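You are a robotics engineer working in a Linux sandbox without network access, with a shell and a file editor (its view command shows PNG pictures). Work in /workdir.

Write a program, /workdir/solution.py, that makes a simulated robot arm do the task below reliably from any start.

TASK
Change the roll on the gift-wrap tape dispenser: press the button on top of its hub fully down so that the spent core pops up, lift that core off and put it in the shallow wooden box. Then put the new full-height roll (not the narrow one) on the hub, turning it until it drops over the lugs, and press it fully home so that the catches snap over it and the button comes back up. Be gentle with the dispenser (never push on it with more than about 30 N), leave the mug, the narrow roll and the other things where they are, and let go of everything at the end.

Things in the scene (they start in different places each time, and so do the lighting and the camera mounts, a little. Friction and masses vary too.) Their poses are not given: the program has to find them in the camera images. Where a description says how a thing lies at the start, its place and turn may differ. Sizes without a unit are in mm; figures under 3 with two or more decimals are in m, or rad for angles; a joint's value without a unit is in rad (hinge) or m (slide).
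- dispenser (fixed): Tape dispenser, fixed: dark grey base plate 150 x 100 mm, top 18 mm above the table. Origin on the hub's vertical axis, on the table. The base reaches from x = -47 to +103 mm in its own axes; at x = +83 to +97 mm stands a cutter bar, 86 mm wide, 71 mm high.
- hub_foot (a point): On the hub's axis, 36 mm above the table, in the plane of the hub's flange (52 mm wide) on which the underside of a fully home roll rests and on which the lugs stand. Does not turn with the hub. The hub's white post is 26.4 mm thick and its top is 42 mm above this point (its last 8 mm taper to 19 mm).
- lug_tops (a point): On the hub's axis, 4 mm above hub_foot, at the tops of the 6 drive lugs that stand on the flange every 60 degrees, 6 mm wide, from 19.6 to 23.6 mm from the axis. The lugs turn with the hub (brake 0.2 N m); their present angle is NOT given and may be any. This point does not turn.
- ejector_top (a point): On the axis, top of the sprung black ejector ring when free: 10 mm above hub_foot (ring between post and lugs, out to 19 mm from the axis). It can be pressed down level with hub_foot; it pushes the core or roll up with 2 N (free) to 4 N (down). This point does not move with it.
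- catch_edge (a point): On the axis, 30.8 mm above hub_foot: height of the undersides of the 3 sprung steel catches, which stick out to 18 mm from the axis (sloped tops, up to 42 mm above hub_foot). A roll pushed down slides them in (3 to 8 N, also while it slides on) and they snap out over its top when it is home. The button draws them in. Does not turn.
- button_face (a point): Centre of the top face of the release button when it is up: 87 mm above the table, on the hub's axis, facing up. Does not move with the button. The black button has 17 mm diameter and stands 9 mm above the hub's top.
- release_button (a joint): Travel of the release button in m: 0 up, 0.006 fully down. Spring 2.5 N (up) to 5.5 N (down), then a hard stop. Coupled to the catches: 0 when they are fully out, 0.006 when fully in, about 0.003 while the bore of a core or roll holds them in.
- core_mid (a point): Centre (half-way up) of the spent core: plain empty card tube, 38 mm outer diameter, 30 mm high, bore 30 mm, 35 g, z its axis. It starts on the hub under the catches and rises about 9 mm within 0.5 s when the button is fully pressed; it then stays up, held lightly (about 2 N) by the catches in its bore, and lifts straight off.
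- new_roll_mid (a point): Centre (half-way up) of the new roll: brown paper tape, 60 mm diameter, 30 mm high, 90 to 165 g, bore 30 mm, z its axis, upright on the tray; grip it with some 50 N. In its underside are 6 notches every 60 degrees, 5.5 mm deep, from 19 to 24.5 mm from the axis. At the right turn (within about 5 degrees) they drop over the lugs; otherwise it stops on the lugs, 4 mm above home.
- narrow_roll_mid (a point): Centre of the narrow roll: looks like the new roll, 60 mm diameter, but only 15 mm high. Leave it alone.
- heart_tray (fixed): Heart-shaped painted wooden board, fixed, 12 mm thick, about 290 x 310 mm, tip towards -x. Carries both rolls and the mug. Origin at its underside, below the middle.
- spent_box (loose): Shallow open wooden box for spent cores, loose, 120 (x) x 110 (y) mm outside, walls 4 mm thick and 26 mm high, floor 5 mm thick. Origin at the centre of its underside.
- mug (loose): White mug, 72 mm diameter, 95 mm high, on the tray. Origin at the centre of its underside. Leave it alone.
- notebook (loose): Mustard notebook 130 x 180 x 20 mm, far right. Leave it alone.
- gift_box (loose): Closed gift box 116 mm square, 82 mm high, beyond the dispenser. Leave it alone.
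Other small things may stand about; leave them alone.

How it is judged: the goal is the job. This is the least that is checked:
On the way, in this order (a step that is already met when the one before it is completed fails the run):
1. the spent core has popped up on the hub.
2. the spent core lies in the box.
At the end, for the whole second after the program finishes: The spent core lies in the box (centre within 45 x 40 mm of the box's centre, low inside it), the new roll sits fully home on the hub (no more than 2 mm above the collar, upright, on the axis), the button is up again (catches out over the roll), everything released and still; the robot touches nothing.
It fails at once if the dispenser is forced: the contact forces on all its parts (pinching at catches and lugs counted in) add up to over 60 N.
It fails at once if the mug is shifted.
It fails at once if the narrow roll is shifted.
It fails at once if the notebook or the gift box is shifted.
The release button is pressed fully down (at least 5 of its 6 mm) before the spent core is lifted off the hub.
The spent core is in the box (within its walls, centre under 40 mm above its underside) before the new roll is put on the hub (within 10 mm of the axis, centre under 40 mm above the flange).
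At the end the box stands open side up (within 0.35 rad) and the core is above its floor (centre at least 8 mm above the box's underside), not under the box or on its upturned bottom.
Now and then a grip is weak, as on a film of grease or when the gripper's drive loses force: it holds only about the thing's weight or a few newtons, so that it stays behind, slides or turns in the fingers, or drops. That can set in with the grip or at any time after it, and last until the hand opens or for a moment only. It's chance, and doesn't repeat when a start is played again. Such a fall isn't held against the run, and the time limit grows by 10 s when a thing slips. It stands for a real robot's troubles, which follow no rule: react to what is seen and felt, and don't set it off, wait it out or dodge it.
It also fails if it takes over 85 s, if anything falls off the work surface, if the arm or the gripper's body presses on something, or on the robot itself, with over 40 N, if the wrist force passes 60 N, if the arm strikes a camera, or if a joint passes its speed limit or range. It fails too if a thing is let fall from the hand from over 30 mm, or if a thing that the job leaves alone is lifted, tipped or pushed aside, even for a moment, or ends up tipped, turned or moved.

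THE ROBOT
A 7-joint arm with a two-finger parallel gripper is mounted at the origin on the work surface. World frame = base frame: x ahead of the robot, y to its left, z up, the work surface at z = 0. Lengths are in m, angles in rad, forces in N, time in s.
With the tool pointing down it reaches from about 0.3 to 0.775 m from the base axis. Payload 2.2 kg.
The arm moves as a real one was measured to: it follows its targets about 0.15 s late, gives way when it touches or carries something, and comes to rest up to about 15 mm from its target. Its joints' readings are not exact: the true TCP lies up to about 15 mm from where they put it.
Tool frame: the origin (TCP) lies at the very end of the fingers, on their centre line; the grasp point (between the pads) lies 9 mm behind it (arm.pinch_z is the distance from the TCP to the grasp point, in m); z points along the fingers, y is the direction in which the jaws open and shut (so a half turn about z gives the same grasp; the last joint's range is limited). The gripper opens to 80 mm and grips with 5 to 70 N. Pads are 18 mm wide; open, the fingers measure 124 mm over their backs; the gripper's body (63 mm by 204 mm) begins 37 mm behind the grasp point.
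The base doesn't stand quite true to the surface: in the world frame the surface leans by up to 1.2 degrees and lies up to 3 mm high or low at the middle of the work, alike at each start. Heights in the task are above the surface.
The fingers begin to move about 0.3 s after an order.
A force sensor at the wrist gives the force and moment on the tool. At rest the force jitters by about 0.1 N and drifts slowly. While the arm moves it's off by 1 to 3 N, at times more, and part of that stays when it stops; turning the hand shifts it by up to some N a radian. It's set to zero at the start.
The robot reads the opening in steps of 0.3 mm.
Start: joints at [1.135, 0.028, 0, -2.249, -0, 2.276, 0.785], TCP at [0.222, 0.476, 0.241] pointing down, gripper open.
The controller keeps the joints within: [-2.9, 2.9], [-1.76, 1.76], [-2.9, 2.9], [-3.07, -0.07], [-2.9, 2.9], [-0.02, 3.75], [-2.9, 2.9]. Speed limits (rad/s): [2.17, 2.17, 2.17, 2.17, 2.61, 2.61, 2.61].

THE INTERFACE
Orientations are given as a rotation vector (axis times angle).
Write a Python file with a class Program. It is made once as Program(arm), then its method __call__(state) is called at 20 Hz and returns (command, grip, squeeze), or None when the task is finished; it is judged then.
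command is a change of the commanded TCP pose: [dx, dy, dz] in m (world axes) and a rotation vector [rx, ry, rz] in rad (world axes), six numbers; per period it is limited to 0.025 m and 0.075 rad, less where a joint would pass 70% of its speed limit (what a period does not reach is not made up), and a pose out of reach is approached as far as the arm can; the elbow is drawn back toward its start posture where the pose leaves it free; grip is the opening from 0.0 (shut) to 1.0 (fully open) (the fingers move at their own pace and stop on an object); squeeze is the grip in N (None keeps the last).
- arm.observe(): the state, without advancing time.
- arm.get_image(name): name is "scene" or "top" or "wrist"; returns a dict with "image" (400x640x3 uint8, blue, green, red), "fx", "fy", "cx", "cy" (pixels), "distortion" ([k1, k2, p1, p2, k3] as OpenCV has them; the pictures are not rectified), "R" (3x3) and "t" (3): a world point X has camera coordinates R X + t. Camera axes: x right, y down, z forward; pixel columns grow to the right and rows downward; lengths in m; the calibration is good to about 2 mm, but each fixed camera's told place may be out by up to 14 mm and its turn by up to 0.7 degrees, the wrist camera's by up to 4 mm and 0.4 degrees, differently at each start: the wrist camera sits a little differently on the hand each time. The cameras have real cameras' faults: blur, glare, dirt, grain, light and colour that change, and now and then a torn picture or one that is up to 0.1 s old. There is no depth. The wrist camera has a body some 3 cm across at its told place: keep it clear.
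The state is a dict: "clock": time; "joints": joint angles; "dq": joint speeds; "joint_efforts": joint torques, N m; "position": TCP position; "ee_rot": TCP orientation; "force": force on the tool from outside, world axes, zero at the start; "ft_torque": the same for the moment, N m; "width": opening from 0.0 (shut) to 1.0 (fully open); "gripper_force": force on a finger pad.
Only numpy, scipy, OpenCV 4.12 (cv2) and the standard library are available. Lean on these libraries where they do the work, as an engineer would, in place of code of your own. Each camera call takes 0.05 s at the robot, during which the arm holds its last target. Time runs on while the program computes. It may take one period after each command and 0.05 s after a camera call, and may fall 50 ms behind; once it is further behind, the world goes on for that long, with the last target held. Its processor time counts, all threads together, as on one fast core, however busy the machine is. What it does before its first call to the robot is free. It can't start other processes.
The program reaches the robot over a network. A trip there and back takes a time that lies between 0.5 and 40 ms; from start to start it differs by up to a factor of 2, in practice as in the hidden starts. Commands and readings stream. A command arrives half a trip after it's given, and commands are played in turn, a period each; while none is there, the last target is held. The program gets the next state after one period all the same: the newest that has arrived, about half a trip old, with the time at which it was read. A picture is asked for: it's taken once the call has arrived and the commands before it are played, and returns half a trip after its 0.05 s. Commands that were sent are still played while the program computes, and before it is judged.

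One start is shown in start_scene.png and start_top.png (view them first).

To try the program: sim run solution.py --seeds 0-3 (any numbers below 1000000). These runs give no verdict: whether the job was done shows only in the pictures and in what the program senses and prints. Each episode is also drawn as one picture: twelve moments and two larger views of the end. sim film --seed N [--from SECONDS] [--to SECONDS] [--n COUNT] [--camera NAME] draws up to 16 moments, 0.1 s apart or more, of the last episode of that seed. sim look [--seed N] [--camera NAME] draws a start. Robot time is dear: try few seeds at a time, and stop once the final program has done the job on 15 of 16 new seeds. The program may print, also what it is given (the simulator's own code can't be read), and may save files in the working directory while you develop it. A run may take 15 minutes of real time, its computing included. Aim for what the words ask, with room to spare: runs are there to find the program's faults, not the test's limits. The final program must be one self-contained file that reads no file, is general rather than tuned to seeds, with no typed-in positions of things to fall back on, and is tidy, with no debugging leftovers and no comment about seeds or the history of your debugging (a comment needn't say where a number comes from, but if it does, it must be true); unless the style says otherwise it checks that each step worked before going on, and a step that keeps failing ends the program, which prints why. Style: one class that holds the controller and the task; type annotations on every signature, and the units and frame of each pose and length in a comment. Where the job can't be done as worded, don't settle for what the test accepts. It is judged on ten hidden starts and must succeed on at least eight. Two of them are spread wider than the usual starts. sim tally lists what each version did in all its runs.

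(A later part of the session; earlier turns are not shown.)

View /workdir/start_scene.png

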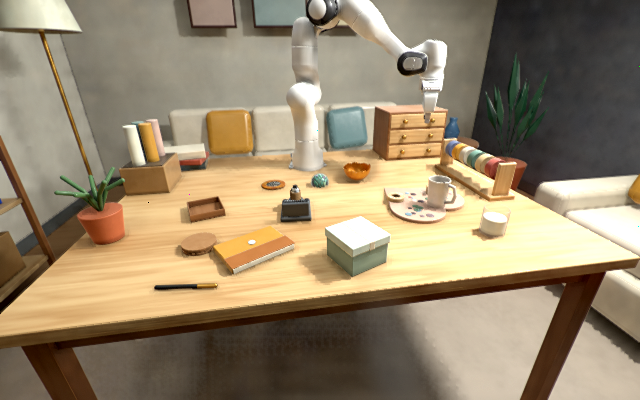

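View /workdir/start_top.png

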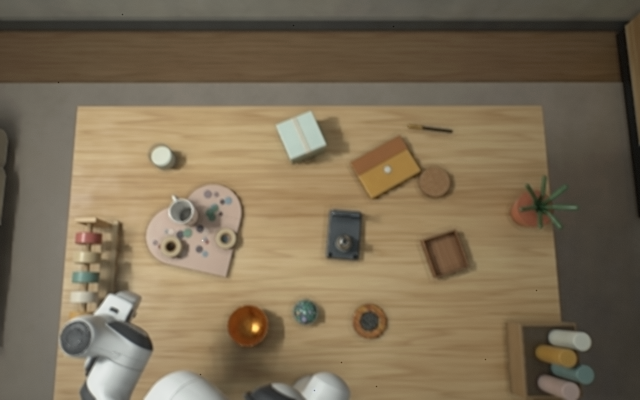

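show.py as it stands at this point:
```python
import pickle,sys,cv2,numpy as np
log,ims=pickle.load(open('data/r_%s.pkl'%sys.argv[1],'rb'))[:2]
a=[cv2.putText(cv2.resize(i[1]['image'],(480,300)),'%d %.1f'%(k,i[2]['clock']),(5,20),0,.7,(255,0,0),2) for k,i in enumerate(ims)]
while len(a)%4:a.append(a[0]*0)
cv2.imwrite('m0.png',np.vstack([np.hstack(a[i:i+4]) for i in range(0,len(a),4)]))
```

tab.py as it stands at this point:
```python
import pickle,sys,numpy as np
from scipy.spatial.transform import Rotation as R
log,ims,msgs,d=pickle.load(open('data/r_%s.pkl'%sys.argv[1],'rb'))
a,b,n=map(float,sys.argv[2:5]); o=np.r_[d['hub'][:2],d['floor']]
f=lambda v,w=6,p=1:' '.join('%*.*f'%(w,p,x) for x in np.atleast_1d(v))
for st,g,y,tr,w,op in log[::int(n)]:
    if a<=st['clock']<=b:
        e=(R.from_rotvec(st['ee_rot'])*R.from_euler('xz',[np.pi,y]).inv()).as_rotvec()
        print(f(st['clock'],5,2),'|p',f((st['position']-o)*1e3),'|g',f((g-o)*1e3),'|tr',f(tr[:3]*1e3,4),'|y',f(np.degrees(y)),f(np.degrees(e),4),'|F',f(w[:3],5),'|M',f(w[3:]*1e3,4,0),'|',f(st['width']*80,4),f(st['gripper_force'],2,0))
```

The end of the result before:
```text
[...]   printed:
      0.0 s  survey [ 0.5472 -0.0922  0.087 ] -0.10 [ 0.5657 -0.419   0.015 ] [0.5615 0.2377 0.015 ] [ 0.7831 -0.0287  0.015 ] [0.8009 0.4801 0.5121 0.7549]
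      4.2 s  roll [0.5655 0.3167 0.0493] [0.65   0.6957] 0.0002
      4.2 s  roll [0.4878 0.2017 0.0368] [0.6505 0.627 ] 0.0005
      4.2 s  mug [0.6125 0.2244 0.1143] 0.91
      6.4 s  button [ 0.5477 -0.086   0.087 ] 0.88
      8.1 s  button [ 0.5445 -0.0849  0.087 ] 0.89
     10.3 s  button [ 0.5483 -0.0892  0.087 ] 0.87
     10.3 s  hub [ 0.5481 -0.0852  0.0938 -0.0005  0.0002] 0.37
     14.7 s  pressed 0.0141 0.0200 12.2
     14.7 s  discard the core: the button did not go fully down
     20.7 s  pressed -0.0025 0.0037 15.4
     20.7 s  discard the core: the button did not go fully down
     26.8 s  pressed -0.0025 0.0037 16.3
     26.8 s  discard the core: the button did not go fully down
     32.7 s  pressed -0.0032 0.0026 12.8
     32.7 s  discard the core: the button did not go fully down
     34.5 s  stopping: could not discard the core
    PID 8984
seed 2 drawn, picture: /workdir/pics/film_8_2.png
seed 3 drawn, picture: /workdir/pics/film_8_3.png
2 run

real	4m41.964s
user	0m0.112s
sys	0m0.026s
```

```bash
cd /workdir; python3 show.py 8983; python3 tab.py 8984 10.2 21 4; echo; python3 tab.py 8983 11 27 4;  python3 tab.py 8983 33 43 4
```

View /workdir/m0.png

```text
10.42 |p   -2.5    1.3  126.0 |g   -3.0    0.3  121.1 |tr -4.6  0.2 -0.7 |y   80.4  0.1 -0.1  0.8 |F  -0.3  -0.1  -0.3 |M  -44   27    7 | 80.1  0
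10.62 |p   -7.1    1.1  119.5 |g   -0.6    0.1  103.1 |tr -4.0 -0.2 -0.5 |y   80.4  0.3  0.6  0.7 |F  -0.5  -0.3  -0.7 |M    9   91   -3 | 80.1  0
10.82 |p   -3.1   -1.7  106.1 |g    0.0    0.0   99.0 |tr -2.7  0.2 -1.2 |y   80.4  0.3  0.0  0.2 |F  -0.3   0.2   0.2 |M  -79   21   24 | 70.9  0
11.02 |p    0.9   -0.7   95.9 |g    0.0    0.0   99.0 |tr -2.5  0.7 -0.9 |y   80.4  0.3 -0.1 -0.0 |F   0.0  -0.1  -0.6 |M  -55    3    2 | 51.2  0
11.22 |p    3.3   -0.2   96.7 |g    0.0    0.0   99.0 |tr -3.5  0.8  0.2 |y   80.4  0.2 -0.2 -0.0 |F  -0.2  -0.0   0.1 |M  -51   30   -7 | 31.2  0
11.42 |p    7.8   -1.3  101.8 |g    0.0    0.0   99.0 |tr -5.7  1.1  0.3 |y   80.4 -0.1 -0.9 -0.0 |F   0.3  -0.0  -0.5 |M  -38   33   -2 | 11.4  0
11.62 |p    9.7   -1.9  108.5 |g    0.0    0.0   99.0 |tr -9.7  1.8 -3.0 |y   80.4 -0.3 -1.4 -0.0 |F   1.5  -0.2   1.4 |M  -66 -133   -4 |  0.3  0
11.82 |p   -7.6    1.1   95.7 |g    0.0    0.0   99.0 |tr -9.1  1.8 -3.5 |y   80.4 -0.0  0.7  0.1 |F  -0.9   0.0  -1.3 |M  -33   80   14 |  0.3  0
12.02 |p  -11.8    1.5   92.0 |g    0.0    0.0   99.0 |tr -4.8  1.2 -1.2 |y   80.4  0.0  1.3  0.0 |F   0.1  -0.1  -0.1 |M  -53  -26    9 |  0.3  0
12.22 |p   -9.0    0.4   92.5 |g    0.0    0.0   99.0 |tr -0.2  0.8  2.0 |y   80.4 -0.0  1.1 -0.0 |F  -1.3  -0.2  -0.4 |M  -23   58    6 |  0.3  0
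12.42 |p    4.0   -1.3  102.2 |g    0.0    0.0   99.0 |tr -0.3  1.2  1.8 |y   80.4 -0.1 -0.5 -0.3 |F   0.5  -0.0   0.1 |M  -34  -21    2 |  0.3  0
12.62 |p    4.4   -0.3  102.1 |g    0.0    0.0   99.0 |tr -2.1  1.4  0.5 |y   80.4 -0.0 -0.5 -0.3 |F   0.3  -0.0   0.2 |M  -40    0    4 |  0.3  0
12.82 |p   -3.6    1.8   93.3 |g    0.0    0.0   99.0 |tr -2.3  1.1  1.2 |y   80.4  0.2  0.7 -0.2 |F  -0.8  -0.1  -0.8 |M  -20   71    8 |  0.3  0
13.02 |p   -6.3    2.1   90.4 |g    0.0    0.0   99.0 |tr  0.2  0.2  4.5 |y   80.4  0.2  1.1 -0.2 |F  -0.0   0.1  -0.3 |M  -21    1  -12 |  0.3  0
13.22 |p    2.8   -0.6  101.1 |g    0.0    0.0   96.2 |tr  1.3 -0.1  6.0 |y   80.4 -0.1 -0.3 -0.1 |F   0.4  -0.2   1.4 |M  -37 -118   -2 |  0.3  0
13.42 |p    4.7   -1.2  103.9 |g    0.1   -0.0   90.2 |tr  1.3 -0.1  6.0 |y   80.4 -0.2 -0.6 -0.0 |F   0.3  -0.4   2.0 |M   10  -42   -3 |  0.3  0
13.62 |p    1.3   -0.1   91.1 |g    0.1   -0.0   84.2 |tr  0.9 -0.0  6.0 |y   80.4 -0.1  0.2  0.1 |F   0.6  -0.5   0.4 |M   -5  -67   16 |  0.3  0
13.82 |p    0.3    0.3   85.3 |g    0.1   -0.0   78.2 |tr  0.9 -0.0  6.0 |y   80.4 -0.1  0.4  0.1 |F   0.9  -0.2   5.3 |M   12  -66    4 |  0.3  2
14.02 |p    0.4    0.3   83.6 |g    0.1   -0.0   72.5 |tr  0.9 -0.0  6.0 |y   80.4 -0.2  0.3  0.1 |F  -0.6   0.5   5.8 |M   95  198    4 |  0.3  2
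14.22 |p    0.7    0.3   81.0 |g   -1.0    0.1   70.7 |tr  0.9 -0.0  6.0 |y   80.4 -0.3  0.2  0.2 |F  -5.9   1.3  13.3 |M  305 1456   30 |  0.3  6
14.42 |p    0.7    0.3   81.0 |g   -3.1    0.4   70.9 |tr  0.9 -0.0  6.0 |y   80.4 -0.3  0.2  0.2 |F  -6.0   1.6  13.0 |M  390 1485   -6 |  0.3  6
14.62 |p    0.8    0.3   81.0 |g   -5.4    0.9   70.1 |tr  0.9 -0.0  6.0 |y   80.4 -0.4  0.2  0.2 |F  -6.4   1.9  12.1 |M  429 1582   -4 |  0.3  5
14.82 |p    1.2    0.2   81.7 |g   -1.3    0.7   85.0 |tr  0.9 -0.0  6.0 |y   80.4 -0.4  0.2  0.2 |F  -5.0   1.0   5.4 |M  251 1107  -10 |  0.3  3
15.02 |p    6.7   -1.4   87.7 |g   -1.6    0.7   86.8 |tr  0.9 -0.0  6.0 |y   80.4 -0.6 -0.6  0.2 |F   0.7  -0.5   1.4 |M   -3  -89    4 |  1.6  0
15.22 |p    7.2   -1.6   88.0 |g   -1.6    0.7   87.7 |tr  0.9 -0.0  6.0 |y   80.4 -0.6 -0.7  0.2 |F   0.6  -0.2   1.0 |M   21  -53    5 | 19.4  0
15.42 |p    7.3   -1.5   88.4 |g   -1.6    0.7   88.5 |tr  0.9 -0.0  6.0 |y   80.4 -0.7 -0.7  0.2 |F   0.8  -0.0   1.0 |M   21  -44   -8 | 39.1  0
15.62 |p    7.7   -1.7   89.4 |g   -1.6    0.7   89.3 |tr  0.9 -0.0  6.0 |y   80.4 -0.7 -0.8  0.2 |F   0.8  -0.0   1.1 |M   11  -59   -3 | 59.2  0
15.82 |p    8.1   -1.8   90.2 |g    8.1   -1.8   91.7 |tr  0.9 -0.0  6.1 |y   80.4 -0.7 -0.9  0.2 |F   0.7  -0.1   1.0 |M    6  -53   -2 | 77.9  0
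16.02 |p   11.8   -2.5   93.9 |g    8.1   -1.8  117.6 |tr  0.8 -0.0  6.4 |y   80.4 -0.7 -1.2  0.0 |F  -0.3  -0.6  -1.2 |M   19   36    6 | 79.8  0
16.22 |p   15.7   -2.9  121.2 |g    8.1   -1.8  143.5 |tr  0.8 -0.0  6.4 |y   80.4 -0.1 -0.3 -0.6 |F   1.8  -0.4   1.5 |M  -11  -57    5 | 80.1  0
16.42 |p   11.2   -2.2  149.5 |g    6.0   -1.3  133.1 |tr -1.0  0.3  4.8 |y   80.4  0.1  0.3 -0.6 |F   0.2  -0.6   3.5 |M  -21 -142   11 | 80.1  0
16.62 |p   -0.9    0.0  134.7 |g    1.0   -0.2  104.8 |tr -1.1  0.3  4.1 |y   80.4  0.4  1.4 -0.5 |F   0.4   0.3   2.5 |M   -9  -61    9 | 80.1  0
16.82 |p   -7.2    1.5   98.4 |g    0.0    0.0   99.0 |tr  1.4 -0.2  5.5 |y   80.4  0.5  1.6 -0.5 |F   0.6  -0.1  -0.1 |M  -19  -65   14 | 66.1  0
17.02 |p   -4.8    1.2   88.3 |g    0.0    0.0   99.0 |tr  3.9 -0.8  9.5 |y   80.4  0.4  0.9 -0.2 |F   0.5   0.0   0.9 |M  -16  -36    4 | 46.1  0
17.22 |p    2.5    0.2   96.3 |g    0.0    0.0   99.0 |tr  4.0 -1.0 11.9 |y   80.4  0.2 -0.3  0.2 |F   1.2  -0.1   1.5 |M  -31 -107    1 | 26.4  0
17.42 |p    3.5    0.0   98.9 |g    0.0    0.0   99.0 |tr  2.5 -1.0 12.0 |y   80.4  0.1 -0.6  0.3 |F   0.8  -0.2   1.5 |M   -6  -81  -14 |  6.4  0
17.62 |p   -1.9    0.2   95.1 |g    0.0    0.0   99.0 |tr  2.5 -1.1 13.0 |y   80.4  0.1  0.2  0.2 |F   0.3   0.2   0.8 |M  -17  -21    2 |  0.3  0
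17.82 |p   -0.5   -0.6  100.4 |g    0.0    0.0   99.0 |tr  3.1 -1.0 13.7 |y   80.4 -0.0 -0.2  0.2 |F   0.7   0.2   1.0 |M  -14  -64    2 |  0.3  0
18.02 |p    2.3   -0.8  108.7 |g    0.0    0.0   99.0 |tr  2.5 -0.7 10.8 |y   80.4 -0.2 -0.9  0.2 |F   0.5  -0.4   1.5 |M    3  -28   11 |  0.3  0
18.22 |p    3.0   -0.9  109.7 |g    0.0    0.0   99.0 |tr  1.2 -0.3  6.5 |y   80.4 -0.2 -0.9  0.2 |F   1.6  -0.5   2.3 |M  -31 -137   -0 |  0.3  0
18.42 |p   -2.6    0.0   98.6 |g    0.0    0.0   99.0 |tr  1.5 -0.2  4.8 |y   80.4  0.1  0.6  0.2 |F   0.2   0.1   0.7 |M  -16  -69   -6 |  0.3  0
18.62 |p   -0.7   -0.4   97.9 |g    0.0    0.0   99.0 |tr  2.5 -0.2  5.7 |y   80.4  0.1  0.5  0.2 |F   0.9   0.2   1.0 |M  -20  -79    8 |  0.3  0
18.82 |p    7.2   -1.6  103.2 |g    0.0    0.0   99.0 |tr  0.8  0.3  4.8 |y   80.4 -0.1 -0.7  0.1 |F   0.9  -0.2   1.3 |M  -18  -98   -8 |  0.3  0
19.02 |p   10.2   -1.9  105.3 |g    0.0    0.0   99.0 |tr -3.0  1.1  2.5 |y   80.4 -0.2 -1.3  0.0 |F   0.6   0.0   1.0 |M  -15  -30    7 |  0.3  0
19.22 |p    3.9   -0.6  101.0 |g    0.0    0.0   95.2 |tr -4.5  1.3  1.8 |y   80.4 -0.1 -0.6 -0.0 |F   0.0  -0.3  -0.2 |M    7   -9  -18 |  0.3  0
19.42 |p  -10.7    1.8   86.7 |g   -0.0    0.0   90.2 |tr -4.3  1.3  1.8 |y   80.4  0.2  1.4 -0.0 |F  -0.8  -0.3  -0.9 |M   15   41   11 |  0.3  0
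19.62 |p   -9.7    1.6   85.0 |g   -0.3    0.0   84.5 |tr -3.2  1.1  1.8 |y   80.4  0.2  1.1 -0.0 |F  -1.0   0.1  -0.9 |M   23   82   -8 |  0.3  0
19.82 |p   -2.9    0.4   86.7 |g   -0.3    0.0   78.5 |tr -1.4  0.8  1.8 |y   80.4 -0.0 -0.0 -0.0 |F   0.0  -0.5   0.2 |M    9  -14   14 |  0.3  0
20.02 |p   -1.2    0.2   82.5 |g   -1.2    0.0   72.5 |tr -1.3  0.8  1.8 |y   80.4 -0.0 -0.1 -0.0 |F  -4.3   0.7   4.5 |M  131  901  -12 |  0.3  2
20.22 |p   -1.2    0.2   81.0 |g   -2.8    0.1   67.7 |tr -1.3  0.8  1.8 |y   80.4 -0.0 -0.1 -0.0 |F  -7.4   1.3  11.4 |M  311 1568   21 |  0.3  6
20.42 |p   -1.2    0.2   80.9 |g   -5.4    0.2   67.1 |tr -1.3  0.8  1.8 |y   80.4 -0.0 -0.1 -0.0 |F  -7.1   1.2  12.6 |M  297 1519    2 |  0.3  6
20.62 |p   -1.4    0.2   80.8 |g   -7.6    0.4   67.7 |tr -1.3  0.8  1.8 |y   80.4 -0.0 -0.1 -0.0 |F  -6.0   1.3  14.1 |M  290 1284    4 |  0.3  7
20.82 |p   -1.4    0.2   80.8 |g   -3.1    0.4   83.8 |tr -1.3  0.8  1.8 |y   80.4 -0.0 -0.1 -0.0 |F  -6.2   1.4  16.0 |M  343 1350   17 |  0.3  8

11.22 |p  -18.7    3.0  114.3 |g   -3.8    0.3  116.1 |tr -1.5  1.0 -1.3 |y   80.1  0.3  1.4  0.0 |F  -0.1   0.1   0.1 |M  -30  -12    1 | 80.1  0
11.42 |p   -5.5    0.4  117.6 |g   -0.2    0.0   97.5 |tr  1.8  0.5  1.2 |y   80.1 -0.0 -0.4 -0.0 |F   1.1  -0.1   1.8 |M  -54  -81   -1 | 80.1  0
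11.62 |p    3.0   -0.5  104.0 |g    0.0    0.0   96.2 |tr  0.8  0.7 -1.8 |y   80.1  0.0 -0.7 -0.1 |F   0.4   0.2  -0.6 |M  -42   16  -14 | 66.1  0
11.82 |p    5.0   -0.6   91.8 |g    0.0    0.0   96.2 |tr -0.9  0.9 -1.2 |y   80.1  0.1 -0.4 -0.1 |F   0.3  -0.2  -0.2 |M  -38   15   -4 | 46.1  0
12.02 |p    6.2   -0.8   92.3 |g    0.0    0.0   96.2 |tr -3.3  1.2  0.5 |y   80.1  0.0 -0.5 -0.1 |F  -0.5   0.1  -0.8 |M  -36   76   13 | 26.4  0
12.22 |p   10.0   -1.8  101.5 |g    0.0    0.0   96.2 |tr -6.9  1.8 -0.2 |y   80.1 -0.2 -1.3 -0.1 |F   1.2  -0.4   0.9 |M  -49  -55   -7 |  6.4  0
12.42 |p   -0.5    0.3   97.1 |g    0.0    0.0   96.2 |tr -8.4  2.0 -1.6 |y   80.1 -0.1 -0.2 -0.0 |F  -0.3   0.3  -0.3 |M  -37   91  -10 |  0.3  0
12.62 |p   -4.3    0.8   94.4 |g    0.0    0.0   96.2 |tr -7.1  1.7 -1.1 |y   80.1 -0.0  0.3 -0.0 |F   0.3  -0.4   0.3 |M  -22   -8   -5 |  0.3  0
12.82 |p   -7.8    0.9   92.4 |g    0.0    0.0   96.2 |tr -4.4  1.4  0.1 |y   80.1  0.0  0.9 -0.1 |F  -0.0   0.2   0.2 |M  -40   19   -3 |  0.3  0
13.02 |p   -9.3    0.4   90.5 |g    0.0    0.0   96.2 |tr -0.9  1.1  2.1 |y   80.1  0.1  1.2 -0.1 |F   0.2  -0.1   0.1 |M  -48  -44    2 |  0.3  0
13.22 |p    0.1   -1.4   97.0 |g    0.0    0.0   96.2 |tr  1.2  1.3  3.3 |y   80.1 -0.1  0.1 -0.1 |F   0.5  -0.5   0.1 |M  -52  -45   -2 |  0.3  0
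13.42 |p    6.0   -0.9  101.2 |g    0.0    0.0   96.2 |tr -0.9  1.8  1.6 |y   80.1 -0.2 -0.5 -0.1 |F  -0.2  -0.1  -0.1 |M  -26   44   -3 |  0.3  0
13.62 |p    4.5   -0.2   99.1 |g    0.0    0.0   96.2 |tr -3.1  2.0 -0.2 |y   80.1 -0.1 -0.3 -0.1 |F   1.0  -0.8   1.4 |M  -57  -72   12 |  0.3  0
13.82 |p   -6.3    2.1   88.0 |g    0.0    0.0   96.2 |tr -2.0  1.5  1.7 |y   80.1  0.3  1.2 -0.2 |F  -0.4  -0.1  -0.7 |M  -28   65   -6 |  0.3  0
14.02 |p   -5.0    1.9   88.4 |g    0.0    0.0   92.5 |tr  0.4  0.6  2.6 |y   80.1  0.2  0.9 -0.2 |F  -0.6  -0.3  -0.1 |M    1   45   15 |  0.3  0
14.22 |p    0.0   -0.6   91.5 |g    0.0    0.0   87.5 |tr  0.6  0.6  2.6 |y   80.1  0.0 -0.1 -0.1 |F   0.0  -0.1   0.5 |M  -19  -17   10 |  0.3  0
14.42 |p    1.5   -0.4   89.9 |g    0.0    0.0   82.5 |tr  0.3  0.9  2.6 |y   80.1 -0.1 -0.4  0.1 |F   0.1  -0.0   0.5 |M   -8   31   13 |  0.3  0
14.62 |p    2.8    0.6   86.5 |g   -0.3    0.1   77.0 |tr -0.2  0.9  2.6 |y   80.1 -0.2 -0.5  0.3 |F  -2.0   1.4   4.2 |M  293  474    7 |  0.3  2
14.82 |p    2.7    0.7   85.2 |g   -0.6    0.1   71.0 |tr -0.2  0.9  2.6 |y   80.1 -0.2 -0.5  0.3 |F  -1.5   0.9   5.1 |M  203  360    6 |  0.3  2
15.02 |p    3.0    0.7   81.1 |g   -1.6    0.3   66.9 |tr -0.2  0.9  2.6 |y   80.1 -0.2 -0.6  0.3 |F  -7.6   2.2  14.5 |M  539 1805   -7 |  0.3  6
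15.22 |p    2.9    0.7   81.0 |g   -4.2    0.9   68.7 |tr -0.2  0.9  2.6 |y   80.1 -0.3 -0.6  0.3 |F  -7.1   2.1  15.5 |M  473 1667    1 |  0.3  7
15.42 |p    2.9    0.7   81.0 |g   -6.6    1.5   71.1 |tr -0.2  0.9  2.6 |y   80.1 -0.3 -0.6  0.3 |F  -6.5   2.1  16.2 |M  454 1552    4 |  0.3  8
15.62 |p    2.7    0.8   81.1 |g    1.9    0.5   85.4 |tr -0.2  0.8  2.7 |y   80.1 -0.3 -0.6  0.3 |F  -3.8   1.6  12.8 |M  347  930   -1 |  0.3  6
15.82 |p    2.0    0.4   87.0 |g    0.1    0.0   94.4 |tr -0.5  0.9  2.2 |y   80.1 -0.2 -0.0  0.1 |F   0.1   0.1   1.4 |M   -5  -18    7 |  0.3  0
16.02 |p   -2.1    1.4   91.5 |g    0.0    0.0   95.0 |tr  0.2  0.5  2.9 |y   80.1  0.3  1.0 -0.5 |F   0.1  -0.3   0.8 |M    3   -1    5 |  0.3  0
16.22 |p   -2.6    1.6   94.1 |g    0.0    0.0   95.0 |tr  1.2 -0.1  3.5 |y   80.1  0.4  0.9 -0.6 |F  -0.0   0.1   0.5 |M   13    1   22 |  0.3  0
16.42 |p   -0.9   -0.0   97.1 |g    0.0    0.0   95.0 |tr  2.0 -0.4  3.3 |y   80.1  0.2  0.4 -0.4 |F  -0.1  -0.1   0.5 |M    0   70    4 | 14.3  0
16.62 |p    4.4   -1.6  101.0 |g    0.0    0.0   95.0 |tr  0.7  0.1  1.3 |y   80.1 -0.1 -1.0  0.1 |F  -0.3   0.1   0.3 |M   -8   39    9 | 34.3  0
16.82 |p    1.5    0.0   98.5 |g    0.0    0.0   95.0 |tr -0.6  0.5 -0.8 |y   80.1  0.0 -0.6  0.5 |F  -0.2  -0.2   1.3 |M  -19   -5   13 | 54.1  0
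17.02 |p   -7.2    2.8   86.4 |g    0.0    0.0   87.7 |tr  1.1 -0.3  0.8 |y   80.1  0.3  0.9  0.8 |F   0.4   0.3   0.0 |M   31   30   -6 | 63.9  0
17.22 |p   -3.0    0.1   83.9 |g    0.0    0.0   68.3 |tr  3.7 -1.0  4.2 |y   80.1  0.0  0.1  0.6 |F  -0.8   0.5   0.0 |M   -9   58    3 | 63.9  0
17.42 |p    6.2   -2.4   78.7 |g    0.0    0.0   61.0 |tr  2.0 -0.2  1.3 |y   80.1 -0.2 -1.0  0.2 |F   0.4   0.2   1.1 |M   -6  -19    8 | 63.9  0
17.62 |p    4.8   -1.1   60.9 |g    0.0    0.0   61.0 |tr -0.1  0.4 -0.6 |y   80.1 -0.1 -0.6  0.1 |F   0.2  -0.1   0.3 |M   26   37    8 | 63.9  0
17.82 |p    5.3   -1.0   58.5 |g    0.0    0.0   61.0 |tr -2.1  0.8  0.4 |y   80.1 -0.1 -0.5  0.0 |F   0.1   0.0   0.7 |M   -0   17    8 | 63.9  0
18.02 |p    7.2   -1.4   60.9 |g    0.0    0.0   61.0 |tr -4.5  1.3  1.1 |y   80.1 -0.1 -0.8 -0.0 |F  -0.4  -0.5   0.5 |M    4   36   -4 | 63.9  0
18.22 |p    4.2   -0.7   64.7 |g    0.0    0.0   61.0 |tr -7.4  1.8 -0.3 |y   80.1 -0.1 -0.4  0.0 |F   1.5  -0.3   1.5 |M  -26  -69    4 | 63.9  0
18.42 |p   -8.7    1.8   56.9 |g    0.0    0.0   61.0 |tr -5.3  1.4  0.4 |y   80.1  0.2  1.1  0.0 |F  -0.6   0.2  -0.0 |M   30   75    7 | 63.9  0
18.62 |p   -8.3    1.2   57.5 |g    0.0    0.0   61.0 |tr -1.8  0.8  2.0 |y   80.1  0.2  1.0 -0.0 |F  -1.2   0.1  -0.3 |M   16  101   -5 | 63.9  0
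18.82 |p    6.7   -1.9   67.7 |g    0.0    0.0   61.0 |tr -2.0  1.0  1.0 |y   80.1 -0.2 -0.7 -0.1 |F   1.1   0.3   1.3 |M  -27  -81    9 | 63.9  0
19.02 |p    8.6   -1.3   68.3 |g    0.0    0.0   61.0 |tr -5.5  1.8 -2.1 |y   80.1 -0.2 -0.8  0.0 |F   0.5   0.1   0.6 |M    5  -10    0 | 63.9  0
19.22 |p   -5.8    2.6   55.3 |g   -0.1    0.0   61.0 |tr -6.2  1.8 -2.1 |y   80.1  0.2  1.0  0.2 |F  -1.2   0.1  -1.1 |M   49  121   11 | 63.9  0
19.42 |p   -8.3    3.1   52.6 |g   -0.1    0.0   61.0 |tr -4.5  1.2 -2.1 |y   80.1  0.2  1.2  0.2 |F  -0.3  -0.1  -0.3 |M    6    3    0 | 63.0  0
19.62 |p   -3.6    1.5   55.0 |g   -0.1    0.0   61.0 |tr -2.9  0.6 -2.1 |y   80.1  0.0  0.3  0.1 |F  -0.8  -0.3  -0.6 |M   36   13  -11 | 45.2  0
19.82 |p    1.1   -0.5   58.1 |g   -0.6    0.3   61.0 |tr -2.9  0.6 -2.1 |y   80.1 -0.2 -0.3  0.0 |F  -2.6   1.7  -0.1 |M  397  528    2 | 36.6 30
20.02 |p    1.2   -0.6   58.3 |g   -1.4    0.7   71.0 |tr -2.9  0.6 -2.1 |y   80.1 -0.2 -0.3  0.0 |F  -3.4   1.6  -2.3 |M  387  650   19 | 36.6 30
20.22 |p   -0.2   -0.3   65.3 |g   -2.2    1.1   81.0 |tr -2.9  0.6 -2.1 |y   80.1 -0.1  0.2  0.0 |F  -0.1   1.0  -2.4 |M  191    5   -3 | 36.6 30
20.42 |p   -1.0   -0.2   74.8 |g   -1.6    1.1   91.0 |tr -2.9  0.6 -2.1 |y   80.1 -0.1  0.2  0.0 |F   3.2   0.1  -1.7 |M   42 -809  -21 | 36.6 30
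20.62 |p   -1.4   -0.2   83.8 |g   -0.7    1.1  101.0 |tr -2.9  0.6 -2.1 |y   80.1 -0.1  0.2  0.0 |F   2.2   0.6  -0.4 |M   31 -531   -6 | 36.6 30
20.82 |p   -5.1    0.4   93.4 |g   -0.7    1.1  111.0 |tr -2.3  0.8 -2.1 |y   80.1 -0.0  0.8  0.0 |F  -0.9   0.3  -0.6 |M   18   50    4 | 36.6 30
21.02 |p   -5.2    0.4  103.5 |g   -5.2    0.4  105.2 |tr -1.4  0.9 -1.9 |y   80.1 -0.0  0.8 -0.0 |F   0.1   0.6  -0.4 |M    5   21   -8 | 36.6 30
21.22 |p   -7.9    1.1  108.2 |g   -5.2    0.4  131.9 |tr -1.4  0.9 -2.8 |y   80.1  0.2  0.9 -0.3 |F  -1.4   0.9  -0.5 |M   15   38   10 | 36.6 30
21.42 |p   -8.1    1.2  116.0 |g   -5.6   -1.3  145.0 |tr -0.7  0.7  0.2 |y   80.1  0.1  0.4 -0.4 |F  -0.2   0.2  -1.9 |M   -6  -10    3 | 36.6 30
21.62 |p   -6.2   -0.7  145.8 |g  -13.7  -36.4  145.0 |tr -0.3  0.6  3.3 |y   80.0 -0.1 -0.5 -0.4 |F  -0.7   1.5   0.3 |M  164   -3   22 | 36.6 30
21.82 |p  -15.9  -32.6  149.9 |g  -29.1 -102.6  145.0 |tr -0.3  0.6  3.3 |y   79.7 -0.3 -0.2 -0.8 |F   0.6   0.6  -1.3 |M  211   37  -13 | 36.6 30
22.02 |p  -36.4 -102.5  150.1 |g  -47.2 -180.8  145.0 |tr -0.3  0.6  3.3 |y   79.3 -0.5 -0.3 -1.1 |F   0.5  -0.8   0.7 |M   57   65   -4 | 36.6 30
22.22 |p  -56.1 -180.2  145.7 |g  -63.6 -251.8  145.0 |tr -0.3  0.6  3.3 |y   79.0 -0.6 -0.1 -1.3 |F   0.0  -0.4  -0.5 |M    2   42    8 | 36.6 30
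22.42 |p  -73.4 -251.3  144.7 |g  -74.0 -296.4  145.0 |tr -0.3  0.6  3.3 |y   78.8 -0.5 -0.0 -1.4 |F  -0.7  -1.5   0.0 |M  -75   74   -6 | 36.6 30
22.62 |p  -83.4 -296.8  143.8 |g  -75.5 -302.9  145.0 |tr  2.7  0.6  3.6 |y   78.8 -0.2 -0.0 -1.4 |F  -0.7  -2.0   0.3 |M -140  104    4 | 36.6 30
22.82 |p  -77.9 -302.7  141.1 |g  -75.5 -302.9  145.0 |tr  5.1  1.0  4.8 |y   78.8  0.2  0.1 -0.7 |F   0.1  -0.2  -0.6 |M  -17   36    1 | 36.6 30
23.02 |p  -70.7 -297.4  142.1 |g  -75.5 -302.9  145.0 |tr  3.9 -0.7  6.2 |y   78.8  0.4 -0.1  0.1 |F  -0.1   0.5  -0.3 |M   50    6   -2 | 36.6 30
23.28 |p  -72.6 -305.0  145.6 |g  -82.1 -309.3  113.7 |tr  2.6 -1.4  6.5 |y   78.8  0.1 -0.4  0.1 |F  -0.5  -0.0   0.4 |M  -29   17   -6 | 36.6 30
23.48 |p  -85.5 -305.6  117.4 |g  -90.9 -317.8   72.6 |tr  2.6 -1.4  6.5 |y   78.8  0.8  0.6 -0.3 |F   0.0   1.0   0.5 |M   52   55    4 | 36.6 30
23.68 |p  -97.5 -312.6   65.6 |g  -91.4 -318.3   60.8 |tr  4.3 -3.0  7.4 |y   78.8  0.7  1.0 -0.1 |F  -0.5  -0.2  -2.5 |M  -32  109    5 | 36.6 30
23.88 |p  -89.1 -322.0   60.1 |g  -91.4 -318.3   42.2 |tr  5.7 -3.2 10.9 |y   78.8 -0.6 -0.5 -0.0 |F   0.2  -0.4  -0.3 |M  -69  -37    5 | 36.6 30
24.08 |p  -83.8 -323.0   58.0 |g  -91.4 -318.3   41.0 |tr  2.7 -1.1  5.7 |y   78.8 -0.7 -1.0  0.2 |F  -0.2  -0.1  -0.3 |M   27   58    9 | 36.6 30
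24.28 |p  -89.6 -319.3   40.4 |g  -91.4 -318.3   41.0 |tr  0.9 -0.1  3.2 |y   78.8  0.1 -0.1  0.0 |F  -0.3  -0.6  -0.7 |M    5   25  -19 | 36.6 30
24.48 |p  -95.8 -314.7   29.3 |g  -91.4 -318.3   41.0 |tr  2.0 -1.0  6.9 |y   78.8  1.0  0.7 -0.1 |F  -0.8   0.3  -1.2 |M   10   97    9 | 36.6 30
24.68 |p  -93.7 -316.2   31.3 |g  -91.4 -318.3   41.0 |tr  3.4 -2.2 11.2 |y   78.8  0.5  0.3 -0.1 |F  -0.8   0.4  -2.6 |M   64  135    4 | 36.6 30
24.88 |p  -85.5 -323.5   50.7 |g  -91.4 -318.3   41.0 |tr  2.1 -1.1 10.5 |y   78.8 -1.0 -1.2  0.2 |F  -0.0   0.3   0.4 |M    5   11    0 | 36.6 30
25.08 |p  -86.4 -322.8   52.5 |g  -91.4 -318.3   41.0 |tr -0.5  1.2  5.4 |y   78.8 -1.0 -1.3  0.2 |F  -0.4  -0.4  -0.7 |M   16   71   -0 | 36.6 30
25.28 |p  -98.5 -311.7   37.3 |g  -91.4 -318.3   41.0 |tr  0.2  0.5  3.9 |y   78.8  0.7  0.6  0.2 |F  -0.9   0.4  -1.1 |M   61  120  -13 | 36.6 30
25.48 |p -103.7 -307.0   24.8 |g  -91.4 -318.3   41.0 |tr  4.7 -3.7  9.4 |y   78.8  1.5  1.7  0.3 |F  -1.7   0.8  -1.4 |M   76  131   -3 | 36.6 30
25.68 |p  -85.7 -323.2   43.1 |g  -91.3 -318.3   38.0 |tr  6.4 -5.3 11.9 |y   78.8 -0.5 -0.3  0.3 |F   1.5  -0.8   1.7 |M  -96 -123  -20 | 36.6 30
25.88 |p  -78.2 -330.9   54.8 |g  -80.7 -327.9   51.2 |tr  6.4 -5.3 11.9 |y   78.8 -1.4 -1.4  0.1 |F  -0.3   0.5  -1.1 |M  114  152   -9 | 36.6 30
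26.08 |p  -71.5 -336.0   60.8 |g  -80.5 -328.1   52.1 |tr  5.9 -4.7 11.9 |y   78.8 -1.6 -1.8  0.1 |F   1.3  -1.4   2.5 |M -101 -100   -2 | 37.8  0
26.28 |p  -75.2 -332.2   58.1 |g  -74.9 -332.4   71.9 |tr  5.3 -4.3 12.7 |y   78.8 -0.6 -0.8  0.1 |F   0.7  -0.7   0.8 |M  -63  -51  -18 | 52.8  0
26.48 |p  -71.0 -335.8   70.8 |g  -74.9 -332.4  131.5 |tr  5.4 -4.3 13.1 |y   78.8 -0.4 -0.3  0.3 |F   1.7  -0.8  -1.3 |M  -81  -72  -17 | 54.1  0
26.68 |p  -66.2 -338.7  135.7 |g  -74.9 -332.4  145.0 |tr  4.5 -3.7 12.7 |y   78.8 -0.1 -0.2  0.4 |F   1.8  -0.5   1.9 |M -107 -151  -18 | 54.1  0
26.88 |p  -72.4 -333.7  168.6 |g  -74.9 -332.4  145.0 |tr  2.4 -2.4  5.1 |y   78.8  0.3  0.2  0.3 |F   1.0  -1.0   3.0 |M  -75  -85   -6 | 54.1  0
33.02 |p   48.6  263.7   70.1 |g   56.1  266.1   75.7 |tr -0.3 -0.1  7.1 |y  210.1 -0.6  1.7  0.0 |F   0.3  -0.5   0.5 |M  -66 -129    1 | 80.1  0
33.23 |p   51.9  264.7   78.1 |g   56.1  266.1   75.7 |tr  2.0  0.6  7.7 |y  210.1 -0.3  1.0 -0.1 |F   0.4  -1.1   0.1 |M  -71 -126    2 | 80.1  0
33.50 |p   62.5  268.2   89.5 |g   56.1  266.2   69.7 |tr  0.8  0.2  3.4 |y  210.1  0.5 -1.5 -0.1 |F   0.7  -0.4   1.5 |M  -76 -156    2 | 80.1  0
33.70 |p   56.2  266.0   73.6 |g   55.9  266.3   51.1 |tr -0.4 -0.2 -0.2 |y  210.1 -0.0 -0.3 -0.0 |F  -0.5  -0.5   0.8 |M  -70  -78   -6 | 80.1  0
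33.90 |p   55.7  265.3   50.6 |g   55.8  266.5   34.5 |tr -0.3  0.1 -0.2 |y  210.1 -0.2 -0.4  0.0 |F  -0.0  -0.7   0.8 |M  -75 -134    7 | 80.1  0
34.10 |p   56.2  266.0   33.6 |g   55.8  266.5   31.7 |tr -0.3  0.4  0.0 |y  210.1 -0.2 -0.4  0.1 |F   0.9   0.1   1.0 |M  -74 -127  -28 | 80.1  0
34.30 |p   58.0  266.9   28.6 |g   55.8  266.5   31.7 |tr -0.8  0.4  1.0 |y  210.1 -0.0 -0.4 -0.2 |F   0.9  -0.5   1.0 |M  -76 -147  -22 | 80.1  0
34.50 |p   60.1  267.7   30.3 |g   55.8  266.5   31.7 |tr -2.3  0.0  1.9 |y  210.1  0.2 -0.6 -0.2 |F   0.4  -0.4   0.4 |M  -65 -106   -0 | 80.1  0
34.70 |p   65.3  268.9   38.5 |g   55.8  266.5   31.7 |tr -5.3 -0.7  0.7 |y  210.1  0.5 -1.3  0.1 |F   0.9  -0.4   0.9 |M  -60 -176    0 | 80.1  0
34.90 |p   58.1  267.1   38.3 |g   55.8  266.5   31.7 |tr -7.9 -1.4 -2.7 |y  210.1 -0.1  0.2  0.2 |F   0.9  -0.3   2.0 |M  -62 -247    5 | 80.1  0
35.10 |p   38.4  262.6   23.4 |g   55.8  266.5   31.7 |tr -3.7 -0.4 -1.6 |y  210.1 -0.8  2.6  0.2 |F  -0.3  -0.8   0.3 |M  -61 -102   -8 | 80.1  0
35.30 |p   41.9  263.3   23.6 |g   55.8  266.5   31.7 |tr  3.2  1.2  2.3 |y  210.1 -0.5  1.8 -0.1 |F  -0.5  -0.8   0.3 |M -112  -68  -21 | 80.1  0
35.50 |p   60.1  267.3   35.4 |g   55.8  266.5   31.7 |tr  3.8  1.3  2.5 |y  210.1  0.3 -0.7 -0.2 |F   1.3  -0.1   1.7 |M  -43 -236    5 | 80.1  0
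35.70 |p   60.1  267.4   33.8 |g   55.8  266.5   31.7 |tr  1.8  1.0  1.3 |y  210.1  0.3 -0.6 -0.0 |F  -0.2  -0.2  -0.2 |M   -8    1    2 | 80.1  0
35.90 |p   51.7  267.2   23.4 |g   55.8  266.5   31.7 |tr  1.5  0.6  1.3 |y  210.1 -0.1  0.5  0.2 |F  -0.2   0.5  -1.0 |M   13   48   12 | 80.1  0
36.10 |p   48.9  265.6   20.3 |g   55.8  266.5   31.7 |tr  3.6  0.8  1.3 |y  210.1 -0.3  0.9  0.2 |F  -0.2   0.3  -0.7 |M   14  -12   -3 | 75.4  0
36.30 |p   53.9  265.9   23.6 |g   55.7  266.5   31.7 |tr  4.2  0.9  1.3 |y  210.1 -0.1  0.3  0.0 |F  -0.8   0.4  -2.5 |M   12   16    1 | 58.5 50
36.50 |p   62.1  267.0   29.5 |g   61.9  267.0   33.8 |tr  4.2  0.9  1.5 |y  210.1  0.2 -0.6 -0.1 |F  -0.4  -0.0  -1.9 |M  -18   70    4 | 58.5 50
36.70 |p   63.9  267.0   31.4 |g   61.9  267.0   62.4 |tr  4.1  0.9  1.8 |y  210.1  0.2 -0.6 -0.1 |F   0.8   0.4  -1.7 |M    7  -81   -4 | 58.5 50
36.90 |p   64.0  266.8   51.0 |g   61.9  267.0  102.3 |tr  4.1  0.9  1.8 |y  210.1  0.2  0.2 -0.0 |F  -0.2   0.2  -3.8 |M    5   21   17 | 58.5 50
37.10 |p   66.9  266.8   96.3 |g   61.9  267.0  135.5 |tr  4.1  0.9  1.8 |y  210.1  0.2  0.2 -0.0 |F   1.4  -0.4  -1.2 |M    9   -5   16 | 58.5 50
37.30 |p   65.4  266.5  134.7 |g   61.8  266.1  145.0 |tr  2.8  1.0  2.3 |y  209.9  0.1  0.4  0.2 |F   0.0  -0.4  -0.7 |M    9   14    8 | 58.5 50
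37.50 |p   62.4  266.0  146.6 |g   57.9  248.1  145.0 |tr  2.4  1.0  2.2 |y  204.3  0.3  0.5  5.5 |F  -0.4   0.9  -1.6 |M  102   37   25 | 58.5 50
37.70 |p   66.1  250.5  146.3 |g   50.0  211.6  145.0 |tr  2.4  1.0  2.2 |y  193.1  0.5 -0.2 12.3 |F  -0.1   0.9  -1.5 |M  115  -43   26 | 58.5 50
37.90 |p   61.4  213.4  145.0 |g   39.7  163.8  145.0 |tr  2.4  1.0  2.2 |y  178.4  0.3 -0.1 17.2 |F  -0.2   0.8  -0.5 |M   61   11   29 | 58.5 50
38.10 |p   50.9  163.0  145.8 |g   28.4  111.6  145.0 |tr  2.4  1.0  2.2 |y  162.4  0.3 -0.1 19.4 |F  -0.1   0.2  -2.2 |M   25   32   20 | 58.5 50
38.30 |p   37.8  109.2  146.5 |g   17.7   62.1  145.0 |tr  2.4  1.0  2.2 |y  147.1  0.4 -0.1 19.0 |F  -2.4  -0.7  -2.4 |M  -21   59    7 | 58.5 50
38.50 |p   25.0   58.6  146.9 |g    9.0   22.1  145.0 |tr  2.4  1.0  2.2 |y  134.8  0.4 -0.3 15.8 |F  -0.6   0.1  -2.3 |M  -51   69   21 | 58.5 50
38.70 |p   14.8   18.3  147.3 |g    4.0   -1.2  145.0 |tr  2.4  1.0  2.2 |y  127.6  0.5 -0.4 10.0 |F  -0.9  -0.4  -2.1 |M  -94  113    1 | 58.5 50
38.90 |p    9.0   -5.0  147.3 |g    3.3   -4.4  140.3 |tr  1.4  1.8  1.8 |y  126.7  0.6 -0.5  2.6 |F  -0.5  -0.6  -1.9 |M  -88   99    0 | 58.5 50
39.10 |p   -0.2   -4.9  137.1 |g    3.3   -4.4  119.7 |tr  0.9  2.9  1.9 |y  126.7  0.8  0.6  0.7 |F  -0.0  -0.4  -1.9 |M  -23  141   10 | 58.5 50
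39.30 |p   -4.8    0.1  111.2 |g    3.3   -4.4  115.0 |tr  3.9  1.4  4.6 |y  126.7  0.4  1.2  1.3 |F   0.2   0.4  -2.5 |M   45   30   16 | 58.5 50
39.50 |p    0.4   -3.4  105.0 |g    3.3   -4.4  115.0 |tr  6.3  0.4  8.9 |y  126.7 -0.0  0.1 -0.2 |F  -1.7  -0.0  -2.6 |M  -14  222   -6 | 58.5 50
39.70 |p   19.5   -6.1  121.2 |g    3.3   -4.4  115.0 |tr  2.4  0.8  8.9 |y  126.7 -0.3 -2.3 -0.8 |F   0.9  -0.0  -1.6 |M   -2   13    6 | 58.5 50
39.90 |p   14.7   -4.3  124.0 |g    3.3   -4.4  115.0 |tr -3.7  1.0  4.9 |y  126.7 -0.1 -1.2 -0.2 |F   1.4  -0.2  -0.0 |M    2  -99    9 | 58.5 50
40.10 |p   -6.6   -2.3  108.2 |g    3.3   -4.4  115.0 |tr -2.5  0.4  5.5 |y  126.7  0.1  1.6  0.4 |F  -1.5   0.2  -2.7 |M   15  191   15 | 58.5 50
40.30 |p   -6.5   -2.8  109.9 |g    3.3   -4.4  115.0 |tr  1.8 -0.4  8.3 |y  126.7  0.1  1.5  0.6 |F  -0.6   0.6  -2.9 |M   24  109    6 | 58.5 50
40.50 |p    6.7   -5.5  122.8 |g    3.3   -4.4  115.0 |tr  2.5 -0.4  7.0 |y  126.7 -0.2 -0.8  0.6 |F   0.1   0.2  -1.3 |M    9  -26  -16 | 58.5 50
40.70 |p    8.5   -6.0  124.2 |g    3.3   -4.4  115.0 |tr  0.4  0.2  3.3 |y  126.7 -0.1 -1.2 -0.0 |F   0.0   0.2  -1.7 |M    4  100    8 | 58.5 50
40.90 |p   -0.7   -3.9  111.4 |g    3.3   -4.4  113.5 |tr -0.2  0.4  1.7 |y  126.7  0.3  0.3 -0.5 |F  -0.5   0.2  -1.5 |M    3   84   -7 | 58.5 50
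41.10 |p   -4.7   -3.1  101.6 |g    3.2   -4.4  107.5 |tr -0.2  0.4  1.7 |y  126.7  0.3  1.3 -0.3 |F  -0.7  -0.1  -1.1 |M   -3  -28   -1 | 58.5 50
41.30 |p   -3.5   -3.0  100.7 |g    3.2   -4.4  101.5 |tr  2.0 -0.0  1.7 |y  126.7  0.5  0.9 -0.4 |F  -1.0  -0.1  -0.8 |M   -0   41   -6 | 58.5 50
41.50 |p    5.1   -4.0  101.5 |g    3.1   -4.4   95.5 |tr  1.8 -0.1  1.7 |y  126.7  0.3 -0.6 -0.4 |F  -0.1  -0.1  -0.3 |M    2  -48   11 | 58.5 50
41.70 |p    6.3   -4.2   96.2 |g    3.1   -4.5   89.5 |tr  0.5 -0.2  1.7 |y  126.7  0.3 -0.6 -0.4 |F  -0.4  -0.1  -0.6 |M   -4   36   12 | 58.5 50
41.90 |p    6.2   -4.1   92.0 |g    3.0   -4.5   83.5 |tr  0.5 -0.2  1.7 |y  126.7  0.1 -0.5  0.1 |F  -0.6  -0.0   3.1 |M   33   57   20 | 58.5 50
42.10 |p    6.4   -4.3   89.0 |g    2.8   -4.5   77.5 |tr  0.5 -0.2  1.7 |y  126.7  0.2 -0.6  0.0 |F  -1.7   0.6   4.6 |M  154  291    7 | 58.5 50
42.30 |p    6.5   -4.5   88.0 |g    2.0   -4.4   72.5 |tr  0.5 -0.2  1.7 |y  126.7  0.3 -0.7 -0.1 |F  -3.0   0.5  10.8 |M  234  702   26 | 58.5 50
42.50 |p    7.7   -4.9   88.3 |g    6.6   -4.5  105.0 |tr  0.4 -0.2  2.2 |y  126.7  0.3 -0.8 -0.1 |F  -3.7   0.2   3.6 |M  161  730   25 | 58.5 50
42.70 |p   12.0   -5.6  104.4 |g    6.6   -4.5  134.6 |tr  0.1 -0.1  2.1 |y  126.7 -0.1 -0.3 -0.0 |F  -0.9  -0.8  -1.0 |M   -2  -56  -17 | 58.5 50
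42.90 |p    6.3   -4.1  127.2 |g    6.7   -3.8  145.0 |tr -0.1 -0.2  4.2 |y  126.9  0.0  1.1 -0.4 |F   0.1  -0.3  -0.9 |M   13  -16   15 | 58.5 50
```

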